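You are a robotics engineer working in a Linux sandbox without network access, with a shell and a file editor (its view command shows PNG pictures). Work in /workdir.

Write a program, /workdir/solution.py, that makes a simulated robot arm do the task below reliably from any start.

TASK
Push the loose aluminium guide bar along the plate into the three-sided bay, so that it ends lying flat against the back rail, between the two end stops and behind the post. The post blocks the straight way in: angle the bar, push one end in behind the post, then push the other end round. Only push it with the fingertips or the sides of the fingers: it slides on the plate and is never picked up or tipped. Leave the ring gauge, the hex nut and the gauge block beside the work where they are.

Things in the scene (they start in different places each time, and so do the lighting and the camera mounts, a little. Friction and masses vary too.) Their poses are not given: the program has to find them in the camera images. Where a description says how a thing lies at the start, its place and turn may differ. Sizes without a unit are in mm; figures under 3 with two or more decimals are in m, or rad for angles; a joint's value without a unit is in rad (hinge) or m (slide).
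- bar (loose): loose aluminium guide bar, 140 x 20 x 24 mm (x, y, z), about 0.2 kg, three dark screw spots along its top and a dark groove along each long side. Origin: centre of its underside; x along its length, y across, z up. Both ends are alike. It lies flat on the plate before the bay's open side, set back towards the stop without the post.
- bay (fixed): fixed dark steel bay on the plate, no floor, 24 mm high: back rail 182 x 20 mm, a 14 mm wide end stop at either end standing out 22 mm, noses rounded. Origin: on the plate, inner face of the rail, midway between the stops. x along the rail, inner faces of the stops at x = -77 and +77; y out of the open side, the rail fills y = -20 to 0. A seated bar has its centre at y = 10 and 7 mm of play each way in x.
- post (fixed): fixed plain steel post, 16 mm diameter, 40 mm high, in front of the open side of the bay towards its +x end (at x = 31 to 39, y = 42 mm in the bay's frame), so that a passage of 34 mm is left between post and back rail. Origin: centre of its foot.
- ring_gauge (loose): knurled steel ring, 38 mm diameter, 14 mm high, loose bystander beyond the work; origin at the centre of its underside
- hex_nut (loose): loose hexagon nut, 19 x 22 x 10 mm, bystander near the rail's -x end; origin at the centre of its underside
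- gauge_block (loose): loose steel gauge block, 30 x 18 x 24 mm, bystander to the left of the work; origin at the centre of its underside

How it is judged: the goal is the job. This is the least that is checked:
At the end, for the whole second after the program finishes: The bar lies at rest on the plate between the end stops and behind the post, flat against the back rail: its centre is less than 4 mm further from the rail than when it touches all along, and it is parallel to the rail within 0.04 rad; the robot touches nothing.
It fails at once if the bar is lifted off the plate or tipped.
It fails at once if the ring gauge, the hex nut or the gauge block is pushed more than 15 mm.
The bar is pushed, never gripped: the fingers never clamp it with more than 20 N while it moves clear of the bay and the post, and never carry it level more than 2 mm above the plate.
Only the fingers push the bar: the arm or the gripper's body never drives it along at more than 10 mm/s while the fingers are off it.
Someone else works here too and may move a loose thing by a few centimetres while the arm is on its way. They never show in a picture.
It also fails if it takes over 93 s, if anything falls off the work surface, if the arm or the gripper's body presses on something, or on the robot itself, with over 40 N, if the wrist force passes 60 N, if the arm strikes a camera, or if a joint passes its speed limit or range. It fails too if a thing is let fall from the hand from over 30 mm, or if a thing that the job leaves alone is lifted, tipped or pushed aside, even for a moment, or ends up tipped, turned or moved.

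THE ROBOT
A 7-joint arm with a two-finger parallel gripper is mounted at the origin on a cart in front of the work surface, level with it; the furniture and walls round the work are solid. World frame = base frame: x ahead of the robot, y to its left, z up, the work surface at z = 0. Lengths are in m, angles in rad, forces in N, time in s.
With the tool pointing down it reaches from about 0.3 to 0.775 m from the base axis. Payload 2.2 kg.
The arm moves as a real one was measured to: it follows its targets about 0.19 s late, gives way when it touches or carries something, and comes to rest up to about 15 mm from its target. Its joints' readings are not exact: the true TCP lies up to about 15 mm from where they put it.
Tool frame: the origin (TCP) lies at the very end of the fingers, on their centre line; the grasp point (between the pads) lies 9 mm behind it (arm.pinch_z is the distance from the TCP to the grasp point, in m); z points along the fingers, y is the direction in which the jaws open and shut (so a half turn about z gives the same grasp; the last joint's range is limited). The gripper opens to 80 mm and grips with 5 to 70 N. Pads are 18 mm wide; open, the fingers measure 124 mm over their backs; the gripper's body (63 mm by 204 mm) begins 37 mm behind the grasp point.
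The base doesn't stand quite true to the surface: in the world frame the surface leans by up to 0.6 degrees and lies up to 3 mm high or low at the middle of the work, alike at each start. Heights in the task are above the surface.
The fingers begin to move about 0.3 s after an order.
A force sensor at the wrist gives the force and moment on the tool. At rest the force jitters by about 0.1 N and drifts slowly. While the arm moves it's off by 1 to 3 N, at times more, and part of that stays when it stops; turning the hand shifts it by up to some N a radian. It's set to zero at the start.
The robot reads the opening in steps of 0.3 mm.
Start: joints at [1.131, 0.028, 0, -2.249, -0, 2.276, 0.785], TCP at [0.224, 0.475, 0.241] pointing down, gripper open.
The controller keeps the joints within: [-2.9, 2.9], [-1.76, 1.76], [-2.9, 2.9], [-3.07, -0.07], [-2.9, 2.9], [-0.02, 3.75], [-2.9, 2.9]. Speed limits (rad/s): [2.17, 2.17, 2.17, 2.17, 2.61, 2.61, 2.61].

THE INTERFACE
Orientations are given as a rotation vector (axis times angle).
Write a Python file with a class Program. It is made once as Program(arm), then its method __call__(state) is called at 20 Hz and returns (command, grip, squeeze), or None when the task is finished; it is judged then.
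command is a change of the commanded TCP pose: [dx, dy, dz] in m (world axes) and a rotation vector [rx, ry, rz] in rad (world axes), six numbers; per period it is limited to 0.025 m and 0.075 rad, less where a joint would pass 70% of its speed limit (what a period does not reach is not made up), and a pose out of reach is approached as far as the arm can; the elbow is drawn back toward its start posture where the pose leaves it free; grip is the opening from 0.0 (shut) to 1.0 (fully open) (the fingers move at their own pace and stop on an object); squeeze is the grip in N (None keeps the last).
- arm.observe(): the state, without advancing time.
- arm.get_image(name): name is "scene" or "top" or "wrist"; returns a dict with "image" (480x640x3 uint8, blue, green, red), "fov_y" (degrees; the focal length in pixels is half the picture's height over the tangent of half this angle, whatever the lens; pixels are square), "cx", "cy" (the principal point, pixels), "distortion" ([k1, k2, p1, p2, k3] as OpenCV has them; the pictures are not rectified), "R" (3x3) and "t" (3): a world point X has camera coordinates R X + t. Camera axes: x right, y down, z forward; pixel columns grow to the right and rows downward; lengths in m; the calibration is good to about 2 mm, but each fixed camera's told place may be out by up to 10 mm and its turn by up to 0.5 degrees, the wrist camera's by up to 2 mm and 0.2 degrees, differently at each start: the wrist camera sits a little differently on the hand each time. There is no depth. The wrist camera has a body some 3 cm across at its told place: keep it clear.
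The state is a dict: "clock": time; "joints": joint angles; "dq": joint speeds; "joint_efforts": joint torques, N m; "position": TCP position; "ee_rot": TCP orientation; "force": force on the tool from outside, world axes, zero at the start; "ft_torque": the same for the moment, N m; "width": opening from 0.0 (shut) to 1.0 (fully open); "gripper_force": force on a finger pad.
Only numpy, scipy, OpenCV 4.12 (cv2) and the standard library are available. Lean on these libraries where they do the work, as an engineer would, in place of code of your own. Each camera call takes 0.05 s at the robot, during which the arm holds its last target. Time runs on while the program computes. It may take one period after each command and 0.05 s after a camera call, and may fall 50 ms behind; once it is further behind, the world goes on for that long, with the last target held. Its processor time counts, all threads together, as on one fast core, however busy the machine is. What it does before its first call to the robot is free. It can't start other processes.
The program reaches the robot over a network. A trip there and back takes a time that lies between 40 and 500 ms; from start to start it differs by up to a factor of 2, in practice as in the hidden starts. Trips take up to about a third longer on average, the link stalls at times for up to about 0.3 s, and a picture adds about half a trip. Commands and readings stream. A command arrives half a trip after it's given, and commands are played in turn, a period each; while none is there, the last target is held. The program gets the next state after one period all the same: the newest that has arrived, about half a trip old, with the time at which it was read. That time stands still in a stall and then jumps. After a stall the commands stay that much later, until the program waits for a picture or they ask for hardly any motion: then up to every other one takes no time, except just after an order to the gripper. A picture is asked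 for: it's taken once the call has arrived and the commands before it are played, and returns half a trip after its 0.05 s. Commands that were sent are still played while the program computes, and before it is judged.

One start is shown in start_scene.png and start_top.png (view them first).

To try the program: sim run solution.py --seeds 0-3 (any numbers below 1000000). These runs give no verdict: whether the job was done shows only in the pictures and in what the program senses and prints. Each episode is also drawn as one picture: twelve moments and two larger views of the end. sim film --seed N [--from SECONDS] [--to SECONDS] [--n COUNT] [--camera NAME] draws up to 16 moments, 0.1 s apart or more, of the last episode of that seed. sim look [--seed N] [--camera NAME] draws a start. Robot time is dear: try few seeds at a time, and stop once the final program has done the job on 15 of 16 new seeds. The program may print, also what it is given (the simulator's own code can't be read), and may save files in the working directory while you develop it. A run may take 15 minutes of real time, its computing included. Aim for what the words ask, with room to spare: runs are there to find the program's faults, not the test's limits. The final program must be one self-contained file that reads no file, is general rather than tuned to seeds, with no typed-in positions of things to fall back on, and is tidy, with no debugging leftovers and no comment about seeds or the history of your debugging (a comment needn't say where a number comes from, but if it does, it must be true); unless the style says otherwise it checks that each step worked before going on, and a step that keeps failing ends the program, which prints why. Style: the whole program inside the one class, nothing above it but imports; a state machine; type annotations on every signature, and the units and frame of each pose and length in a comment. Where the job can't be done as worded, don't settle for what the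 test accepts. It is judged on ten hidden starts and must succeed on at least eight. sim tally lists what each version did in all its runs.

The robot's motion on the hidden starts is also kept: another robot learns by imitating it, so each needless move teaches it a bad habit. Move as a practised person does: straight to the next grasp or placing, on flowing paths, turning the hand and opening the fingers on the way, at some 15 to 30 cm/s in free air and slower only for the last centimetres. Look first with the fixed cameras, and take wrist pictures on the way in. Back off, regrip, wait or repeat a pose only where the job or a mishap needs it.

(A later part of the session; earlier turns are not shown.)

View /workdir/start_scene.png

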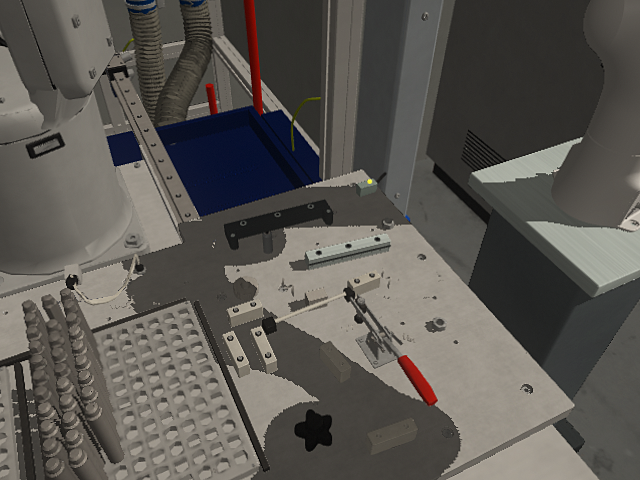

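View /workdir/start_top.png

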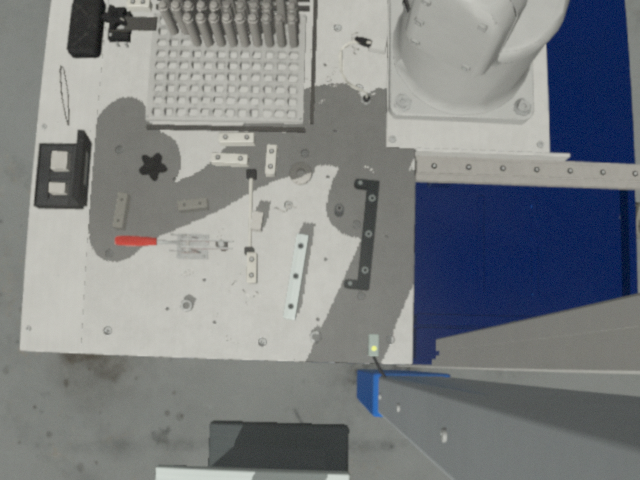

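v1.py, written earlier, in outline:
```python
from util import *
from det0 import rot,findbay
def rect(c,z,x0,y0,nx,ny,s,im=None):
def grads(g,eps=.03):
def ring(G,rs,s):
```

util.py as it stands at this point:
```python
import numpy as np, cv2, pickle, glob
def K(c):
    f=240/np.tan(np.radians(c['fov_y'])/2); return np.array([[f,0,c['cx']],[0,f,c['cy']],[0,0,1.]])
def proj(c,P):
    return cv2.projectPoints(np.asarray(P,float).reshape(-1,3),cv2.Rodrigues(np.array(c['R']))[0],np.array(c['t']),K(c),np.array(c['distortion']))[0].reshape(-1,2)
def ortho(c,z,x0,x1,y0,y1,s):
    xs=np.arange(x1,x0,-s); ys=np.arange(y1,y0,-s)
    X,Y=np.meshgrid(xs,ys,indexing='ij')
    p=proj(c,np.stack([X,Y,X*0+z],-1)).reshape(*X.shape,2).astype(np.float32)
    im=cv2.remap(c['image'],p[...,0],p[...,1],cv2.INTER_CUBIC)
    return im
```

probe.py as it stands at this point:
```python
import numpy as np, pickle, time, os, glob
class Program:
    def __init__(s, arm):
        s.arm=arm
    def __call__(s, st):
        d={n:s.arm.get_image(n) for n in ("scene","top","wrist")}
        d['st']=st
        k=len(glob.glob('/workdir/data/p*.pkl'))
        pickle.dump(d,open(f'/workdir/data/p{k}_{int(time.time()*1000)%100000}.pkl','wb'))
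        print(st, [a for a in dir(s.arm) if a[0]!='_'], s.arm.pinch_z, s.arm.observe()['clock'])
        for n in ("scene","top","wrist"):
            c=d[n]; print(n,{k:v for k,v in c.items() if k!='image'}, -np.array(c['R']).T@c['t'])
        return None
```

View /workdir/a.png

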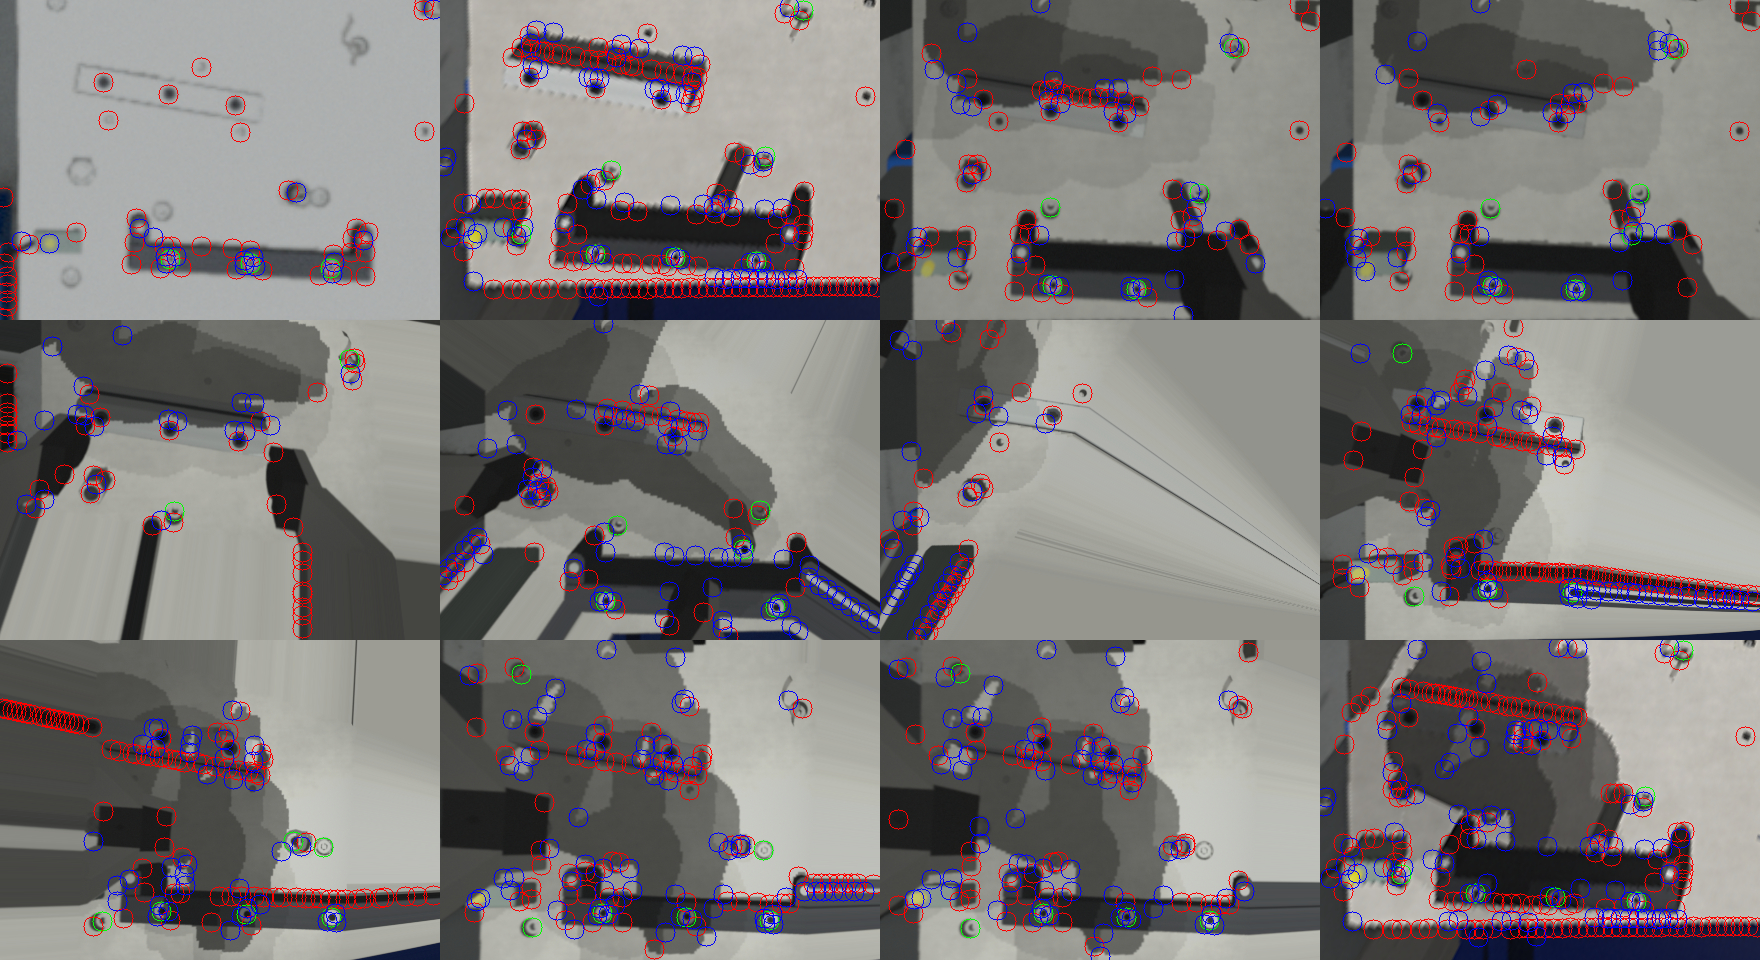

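```bash
cd /workdir; cat > v2.py <<'E'
from v1 import *
from scipy.spatial.transform import Rotation as Ro
from scipy.optimize import least_squares
log,pics=pickle.load(open('data/m0.pkl','rb'))
bay=np.array([[-60,-10],[0,-10],[60,-10],[-84,12],[84,12]])*1e-3; bar=np.array([[-50,0],[0,0],[50,0]])*1e-3
def model(b): return np.c_[np.r_[bay,bar@rot(b[2]).T+b[:2]],np.full(8,.024)]
yaw=np.radians(-2.95);org=np.array([.5084,-.1978]); b0=np.r_[rot(-yaw)@(np.array([.4467,-.0806])-org),np.radians(-9.6)-yaw]
obs=[]
for k,c in enumerate(pics):
    if c['name']!='wrist':continue
    s=.0005; im=rect(c,.030,.32,-.25,660,480,s); G=grads(cv2.cvtColor(im,cv2.COLOR_BGR2GRAY))
    P=[peaks(ring(G,rs,s),th)[:,:2]*s+[.32,-.25] for rs,th in(((.0022,-.0048),.65),((-.003,),.88),((.0042,),.88))]
    W=model(b0)[:,:2]@rot(yaw).T+org+[0,-.010]; o=[]
    for i,t in enumerate([0,0,0,1,1,2,2,2]):
        if len(P[t]):
            d=np.linalg.norm(P[t]-W[i],axis=1);j=d.argmin()
            if d[j]<.012:o.append((i,proj(c,np.r_[P[t][j],.03])[0]))
    obs.append((k,c,o))
def res(x,o,c,b): return (proj(c,Ro.from_rotvec(x[3:]).apply(model(b)[[i for i,_ in o]])+x[:3])-np.array([u for _,u in o])).ravel()
good=[z for z in obs if len(z[2])>=5]
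x0=np.r_[org[0],org[1]-.01,.007,0,0,yaw]
r=least_squares(lambda x:np.concatenate([res(x[3+6*n:9+6*n],o,c,x[:3]) for n,(k,c,o) in enumerate(good)]),np.r_[b0,np.tile(x0,len(good))])
print(b0*1e3,r.x[:3]*1e3,np.std(r.fun))
for n,(k,c,o) in enumerate(good):
    x=r.x[3+6*n:9+6*n]; tcp=c['st']['position']; tb=Ro.from_rotvec(x[3:]).inv().apply(tcp-x[:3])
    print(k,len(o),'bay',x[:3]*1e3,np.degrees(x[3:]).round(2).tolist(),'tcp read',tcp*1e3,'read-true',(tcp-Ro.from_euler('z',yaw).apply(tb)-np.r_[org,0])*1e3)
c=pics[3]; Rt=Ro.from_rotvec(c['st']['ee_rot']).as_matrix(); print(Rt.T@(-c['R'].T@c['t']-c['st']['position'])*1e3,np.round(c['R']@Rt,3).tolist())
E
python3 v2.py
cat > kin.py <<'E'
import numpy as np,pickle
from scipy.spatial.transform import Rotation as Ro
A=[0,0,0,.0825,-.0825,0,.088];D=[.333,0,.316,0,.384,0,0];AL=np.array([0,-1,1,1,-1,1,1])*np.pi/2
def fk(q,tool=.107+.1034+.0088):
    T=np.eye(4);Z=[];O=[]
    for a,d,al,t in zip(A,D,AL,q):
        ca,sa,ct,st=np.cos(al),np.sin(al),np.cos(t),np.sin(t)
        T=T@np.array([[ct,-st,0,a],[st*ca,ct*ca,-sa,-d*sa],[st*sa,ct*sa,ca,d*ca],[0,0,0,1]]);Z.append(T[:3,2]);O.append(T[:3,3])
    p=T[:3,3]+T[:3,2]*tool
    return p,T[:3,:3]@Ro.from_euler('z',-np.pi/4).as_matrix(),np.array([np.r_[np.cross(z,p-o),z] for z,o in zip(Z,O)]).T
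if __name__=='__main__':
    np.set_printoptions(precision=1,suppress=True,linewidth=200)
    log,pics=pickle.load(open('data/m0.pkl','rb'))
    for i,(st,p,r) in enumerate(log):
        if i+1<len(log) and log[i+1][0]['clock']-st['clock']>.17 and np.allclose(p,log[i-8][1]) or i==len(log)-1:
            P,R,J=fk(st['joints']); e=np.r_[p-st['position'],(Ro.from_rotvec(r)*Ro.from_rotvec(st['ee_rot']).inv()).as_rotvec()]
            print((P-st['position'])*1e3,st['joints'].round(2).tolist(),np.linalg.pinv(J)@e*1e3)
E
python3 kin.py
```

```text
[ -67.6  113.9 -116.1] [ -66.8  113.5 -118.7] 0.18180822646470568
2 7 bay [ 511.3 -205.8   11.2] [-1.41, -0.26, -2.22] tcp read [462.4 -59.  174. ] read-true [ 0.4 -4.5  7.4]
3 6 bay [ 510.9 -206.3   11. ] [-1.67, -0.22, -2.23] tcp read [465.7 -59.9 171.5] read-true [ 0.2 -4.3  6.6]
6 6 bay [ 509.8 -203.7    9.2] [-1.3, -0.05, -2.09] tcp read [ 476.9 -118.8   87.8] read-true [ 0.1 -4.5  7.3]
7 6 bay [ 509.6 -203.9    9.1] [-1.4, -0.01, -2.07] tcp read [ 478.4 -120.    86.3] read-true [-0.1 -4.6  7. ]
10 5 bay [ 509.8 -201.5    8.2] [-0.28, -0.83, -2.33] tcp read [ 426.  -129.4   73.2] read-true [-0.4 -4.2  6.6]
11 6 bay [ 509.6 -201.5    7.4] [-0.41, -0.24, -2.2] tcp read [ 428.3 -129.6   71.2] read-true [-0.  -4.2  6.6]
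12 7 bay [ 508.4 -203.5    7.6] [-1.02, 0.17, -2.21] tcp read [ 476.9 -157.6   73.2] read-true [-0.3 -4.9  6.9]
13 6 bay [ 508.6 -203.7    8.1] [-1.35, 0.05, -2.13] tcp read [ 479.6 -158.5   71.2] read-true [-0.3 -4.8  7.1]
14 8 bay [ 507.7 -206.3    8.4] [-1.32, 0.15, -2.32] tcp read [ 485.6 -160.1  143.3] read-true [-0.7 -5.6  7.4]
15 8 bay [ 507.8 -206.7    8.6] [-1.35, 0.05, -2.33] tcp read [ 485.6 -160.2  147.1] read-true [-0.9 -5.8  7.6]
[ 82.3   3.2 -91.9] [[-0.0, 1.0, 0.001], [-0.927, 0.0, -0.376], [-0.376, -0.001, 0.927]]
[-0. -0.  0.] [-0.29, 0.16, -0.03, -2.37, 0.02, 2.55, 0.51] [  1.  -14.2  -3.2  -5.5 -12.5 -24.4   3.4]
```

```bash
cd /workdir; cat > fit.py <<'E'
from kin import *
import cv2
np.set_printoptions(precision=1,suppress=True,linewidth=200)
log,pics=pickle.load(open('data/m0.pkl','rb'))
q0=log[0][0]['joints'];q=q0.copy();QT=[]
for st,p,r in log:
    for it in range(3):
        P,R,J=fk(q);e=np.r_[p-P,(Ro.from_rotvec(r)*Ro.from_matrix(R).inv()).as_rotvec()];Ji=np.linalg.pinv(J)
        q=q+Ji@e
    N=np.eye(7)-Ji@J; q=q+N@(st['joints']-q)*.1
    QT.append(q.copy())
QT=np.array(QT);Q=np.array([l[0]['joints'] for l in log]);DQ=np.array([l[0]['dq'] for l in log]);t=np.array([l[0]['clock'] for l in log])
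im=np.full((1400,1900,3),255,np.uint8)
for j in range(7):
    y=100+200*j;cv2.line(im,(0,y),(1900,y),(180,)*3)
    for d in(-.01,.01):cv2.line(im,(0,int(y-d*3000)),(1900,int(y-d*3000)),(230,)*3)
    e=np.roll(QT[:,j],3)-Q[:,j]
    for v,c in((e*3000,(255,0,0)),(DQ[:,j]*300,(0,0,255)),((e-.16*DQ[:,j])*3000,(0,130,0))):
        cv2.polylines(im,[np.c_[np.arange(len(t))*6,y-np.clip(v,-100,100)].astype(np.int32)],False,c,1,cv2.LINE_AA)
cv2.imwrite('a.png',im)
E
python3 fit.py
```

View /workdir/a.png

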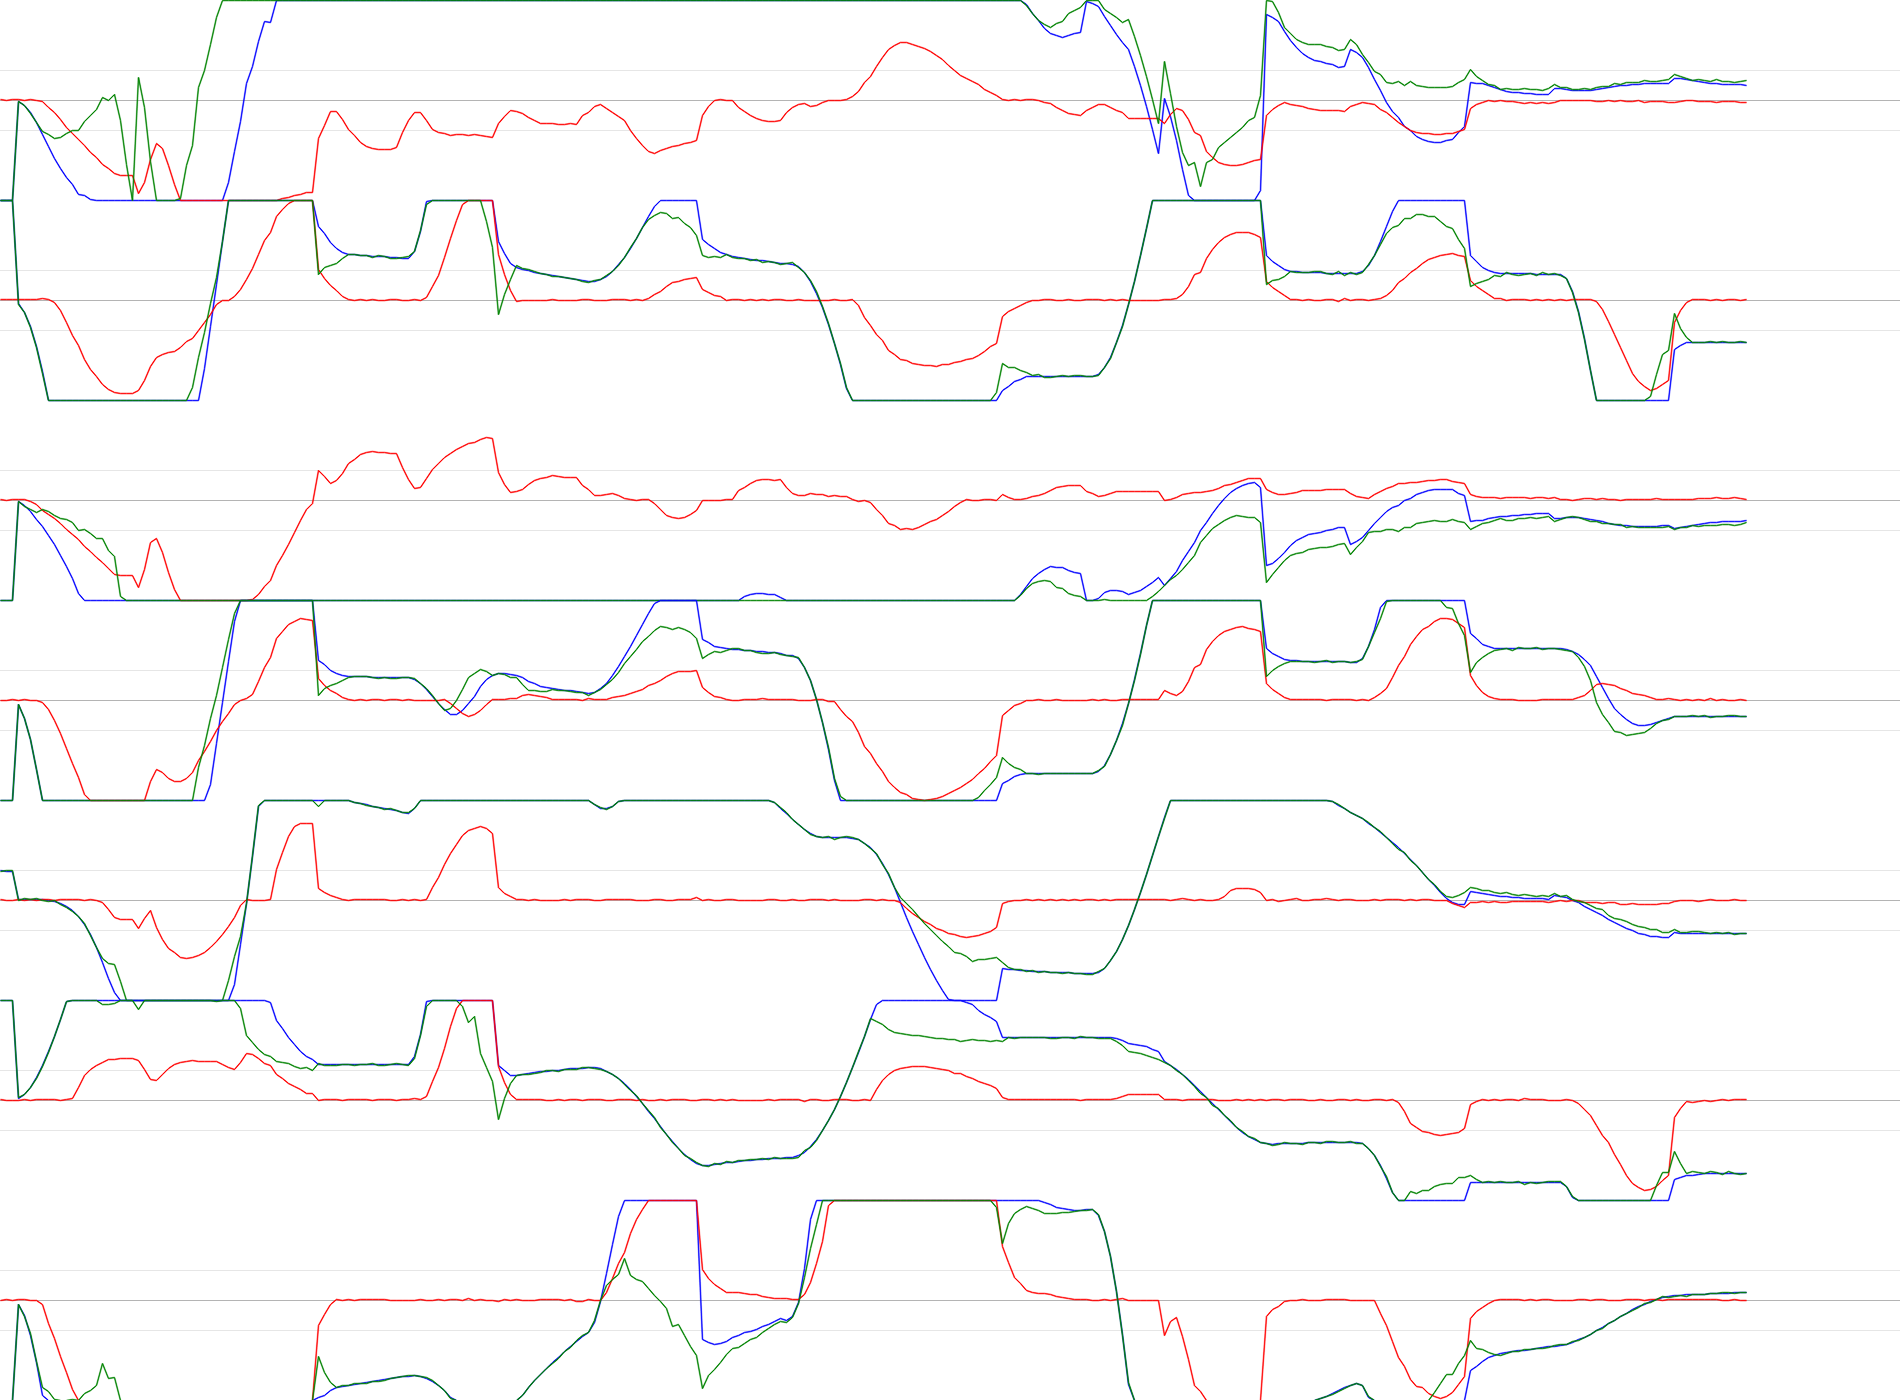

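```bash
cd /workdir; for s in 11 12 13 15 16 17 20 23 25 28 31 33 36 44 45 46 52 56 57 61 66 67 68 70 72 83 87 89 90 92 93 94 97 106 110 111 117 123 124 129 10 14 19 21 34 40 42 53 60 63 76 86 98 107 115 120; do p=$(sim look --seed $s --camera scene | sed 's/picture: //'); mv $p looks/scene_$s.png; done; python3 -c "
from util import *
log,pics=pickle.load(open('data/m0.pkl','rb'))
a=cv2.resize(pics[-1]['image'][80:200,300:420],None,fx=6,fy=6,interpolation=cv2.INTER_CUBIC)
b=cv2.resize(pics[13]['image'][300:480,200:440],None,fx=4,fy=4,interpolation=cv2.INTER_CUBIC)
cv2.imwrite('a.png',(255*(np.hstack([a,b])/255.)**.6).astype(np.uint8))
for f in sorted(glob.glob('data/p*.pkl')):
    d=pickle.load(open(f,'rb'));print([( -d[n]['R'].T@d[n]['t']).round(3).tolist() for n in('top','scene')])
"
```

View /workdir/a.png

```text
[[0.343, -0.091, 1.334], [0.833, 0.472, 0.624]]
[[0.348, -0.081, 1.341], [0.815, 0.453, 0.625]]
[[0.333, -0.1, 1.367], [0.809, 0.456, 0.63]]
[[0.347, -0.1, 1.361], [0.82, 0.468, 0.634]]
[[0.322, -0.093, 1.36], [0.824, 0.483, 0.625]]
[[0.346, -0.093, 1.329], [0.826, 0.478, 0.649]]
[[0.328, -0.111, 1.364], [0.834, 0.484, 0.65]]
[[0.343, -0.084, 1.332], [0.8, 0.463, 0.62]]
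```

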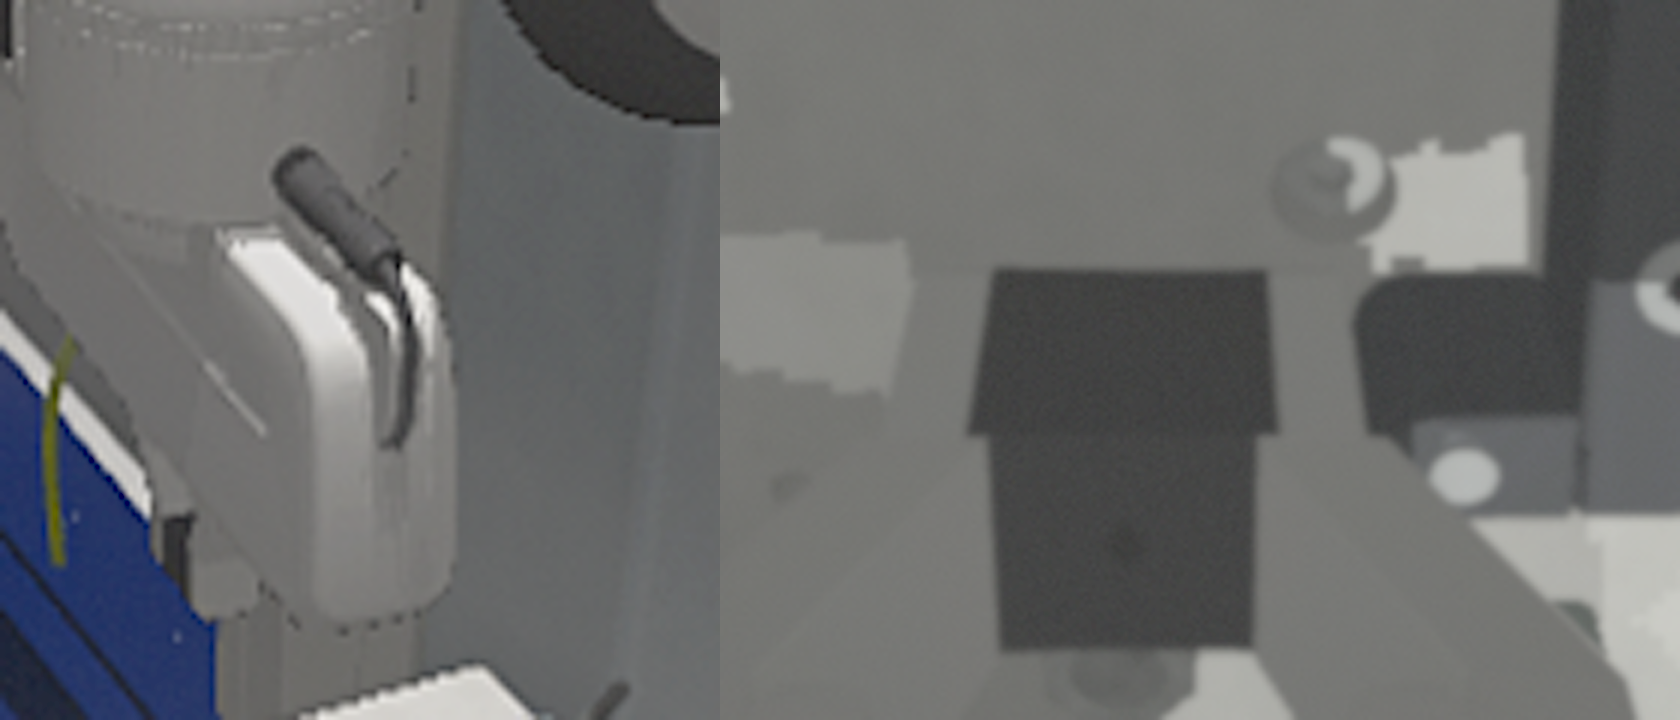

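```bash
cd /workdir; cat > vis.py <<'E'
import cv2
import numpy as np
from scipy.optimize import least_squares
from scipy.spatial.transform import Rotation
class V:
    TOP = 0.024
    BAY_MARKS = np.array([-60 - 10j, -10j, 60 - 10j, -84 + 12j, 84 + 12j]) * 1e-3
    BAY_KINDS = ("screw", "screw", "screw", "pin", "pin")
    BAR_MARKS = np.array([-0.05, 0.0, 0.05], complex)
    MARK_LOOKS = {"screw": ((0.0022, -0.0048), 0.62), "pin": ((-0.003,), 0.82), "spot": ((0.0042,), 0.84)}
    PIXEL = 0.001
    WINDOW = (-0.25, 0.13, -0.06, 0.22)

    def _shoot(self, shot):
        shot=dict(shot)
        f = 0.5 * shot["image"].shape[0] / np.tan(np.radians(shot["fov_y"]) / 2)
        shot["K"] = np.array([[f, 0, shot["cx"]], [0, f, shot["cy"]], [0, 0, 1.0]])
        shot["log"] = np.log(cv2.cvtColor(shot["image"], cv2.COLOR_BGR2GRAY).astype(np.float32) + 10)
        shot["pivot"] = None
        return shot

    @staticmethod
    def _extrinsics(shot, frame):
        tilt = Rotation.from_rotvec([frame[4], frame[5], 0]).as_matrix()
        pivot = frame[:3] if shot["pivot"] is None else shot["pivot"]
        return (shot["R"] @ tilt @ Rotation.from_rotvec([0, 0, frame[3]]).as_matrix(),
                shot["R"] @ (pivot + tilt @ (frame[:3] - pivot)) + shot["t"])

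    def _project(self, shot, frame, points):
        rot, shift = self._extrinsics(shot, frame)
        xyz = np.c_[points.real, points.imag, np.full(len(points), self.TOP)]
        return cv2.projectPoints(xyz, cv2.Rodrigues(rot)[0], shift, shot["K"], shot["distortion"])[0].ravel()

    def _edges(self, shot, frame, height, window, faint):
        rot, shift = self._extrinsics(shot, frame)
        plane = rot @ np.array([[self.PIXEL, 0, window[0]], [0, self.PIXEL, window[2]], [0, 0, height]])
        plane[:, 2] += shift
        size = (round((window[1] - window[0]) / self.PIXEL), round((window[3] - window[2]) / self.PIXEL))
        maps = cv2.initUndistortRectifyMap(shot["K"], shot["distortion"], np.linalg.inv(plane), np.eye(3), size, cv2.CV_32FC1)
        view = cv2.GaussianBlur(cv2.remap(shot["log"], *maps, cv2.INTER_LINEAR), (0, 0), 0.7)
        slope = (cv2.Sobel(view, -1, 1, 0) + 1j * cv2.Sobel(view, -1, 0, 1)) / 8
        return slope / np.sqrt(np.abs(slope) ** 2 + faint ** 2)

    @staticmethod
    def _correlate(field, kernel):
        return sum(cv2.filter2D(np.ascontiguousarray(part(field), np.float32), -1, np.ascontiguousarray(part(kernel), np.float32),
                                borderType=cv2.BORDER_CONSTANT) for part in (np.real, np.imag))

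    def _grid(self, radius):
        ticks = np.arange(-round(radius / self.PIXEL) - 2, round(radius / self.PIXEL) + 3) * self.PIXEL
        return ticks[None, :] + 1j * ticks[:, None]

    def _marks(self, shot, frame, window):
        edges = self._edges(shot, frame, self.TOP, window, 0.03)
        grid = self._grid(0.005)
        marks = {}
        for kind, (radii, least) in self.MARK_LOOKS.items():
            bands = [np.exp(-0.5 * ((np.abs(grid) - abs(r)) / 0.0006) ** 2) * r for r in radii]
            score = self._correlate(edges, np.mean([b / abs(b.sum()) for b in bands], axis=0) * np.exp(1j * np.angle(grid)))
            peak = (score == cv2.dilate(score, np.ones((7, 7)))) & (score > least)
            row, col = np.array(np.nonzero(peak[1:-1, 1:-1])) + 1
            mid = score[row, col]
            dx, dy = [0.5 * (a - b) / (a + b - 2 * mid - 1e-9) for a, b in ((score[row, col - 1], score[row, col + 1]), (score[row - 1, col], score[row + 1, col]))]
            marks[kind] = complex(window[0], window[2]) + self.PIXEL * (col + dx + 1j * (row + dy))
            marks[kind+'_s']=mid
        return marks

    @staticmethod
    def _match(model, kinds, marks, centre, yaw, reach, turn, least):
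        best, best_rank = {}, (least, -np.inf)
        for i in range(len(model)):
            for j in range(i):
                for a in marks[kinds[i]]:
                    gains = (marks[kinds[j]] - a) / (model[j] - model[i])
                    for gain in gains[(np.abs(np.abs(gains) - 1) < 0.12) & (np.abs(np.angle(gains * np.exp(-1j * yaw))) < turn)]:
                        origin = a - gain * model[i]
                        if abs(origin - centre) > reach:
                            continue
                        found = {}
                        for k, kind in enumerate(kinds):
                            miss = np.abs(marks[kind] - origin - gain * model[k])
                            if miss.size and miss.min() < 0.0025:
                                found[k] = marks[kind][miss.argmin()]
                        rank = (len(found), -abs(origin - centre))
                        if rank > best_rank:
                            best, best_rank = found, rank
        return best

    def _fit(self, shot, frame, spread, bay, spots):
        seen = self._project(shot, frame, np.array([*bay.values(), *spots.values()]))
        def misfit(x):
            points = np.r_[self.BAY_MARKS[list(bay)], complex(x[6], x[7]) + np.exp(1j * x[8]) * self.BAR_MARKS[list(spots)]]
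            return np.r_[(self._project(shot, x[:6], points) - seen) / 0.4, (x - guess) / np.r_[spread, 1, 1, 10]]
        guess = np.r_[frame, 0, 0, 0]
        if spots:
            gain, centre = np.polyfit(self.BAR_MARKS[list(spots)], list(spots.values()), 1)
            guess[6:] = centre.real, centre.imag, np.angle(gain)
        r = least_squares(misfit, guess, method="lm", xtol=1e-4,ftol=1e-3); x=r.x; self.cost=r.cost
        return x[:6], (complex(x[6], x[7]), x[8])
E
cat > t1.py <<'E'
from vis import *
import pickle,glob,os,time
np.set_printoptions(precision=2,suppress=True,linewidth=200)
v=V();D=[pickle.load(open(f,'rb')) for f in sorted(glob.glob('data/p*.pkl'))]
S=[(i,d['top'],d['scene']) for i,d in enumerate(D)]
for s in range(10,130):
    S.append((s,dict(D[3]['top'],image=cv2.imread(f'looks/top_{s}.png')),dict(D[3]['scene'],image=cv2.imread(f'looks/scene_{s}.png')) if os.path.exists(f'looks/scene_{s}.png') else None))
out=[];mins=[]
for s,*cams in S:
    R=[]
    for c in cams:
        if c is None: continue
        t=time.time();sh=v._shoot(c);m=v._marks(sh,np.zeros(6),(.28,.78,-.35,.35))
        bay=v._match(v.BAY_MARKS,v.BAY_KINDS,m,0,0,9,4,4)
        if not bay: print(s,len(R),'nobay');break
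        g,o=np.polyfit(v.BAY_MARKS[list(bay)],list(bay.values()),1);fr=np.array([o.real,o.imag,0,np.angle(g),0,0])
        m=v._marks(sh,fr,v.WINDOW);bay=v._match(v.BAY_MARKS,v.BAY_KINDS,m,0,0,.02,.1,3);sp=v._match(v.BAR_MARKS,('spot',)*3,m,-.07+.1j,0,.12,1.2,3)
        if not sp: print(s,len(R),'nobar',m['spot_s']);break
        fr,bar=v._fit(sh,fr,np.array([.02,.02,.01,.02,.015,.015]),bay,sp);R.append((sh,fr,bar))
        mins.append([len(R),len(bay),np.sort(m['spot_s'])[-3],np.sort(m['screw_s'])[::-1][:3].min(),np.sort(m['pin_s'])[::-1][:2].min() if len(m['pin_s']) else 0,v.cost,time.time()-t,bar[0].real*1e3,bar[0].imag*1e3,np.degrees(bar[1])])
    if len(R)==2: out.append((s,R))
mins=np.array(mins)
for k in(1,2): print(mins[mins[:,0]==k].min(0),mins[mins[:,0]==k].max(0),sep='\n')
print(max(abs(R[0][2][0]-R[1][2][0]) for s,R in out))
pickle.dump(out,open('data/reg.pkl','wb'))
E
OMP_NUM_THREADS=1 python3 t1.py
```

```text
[   1.      5.      0.95    0.77    0.91    0.06    0.13 -100.73   96.48  -17.18]
[  1.     5.     0.98   0.88   0.97   3.67   0.16 -59.9  118.95  16.66]
[   2.      5.      0.98    0.68    0.96    0.22    0.13 -102.53   96.66  -16.81]
[  2.     5.     0.99   0.86   0.98   8.06   0.15 -58.05 121.06  16.03]
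0.00430337378837567
```

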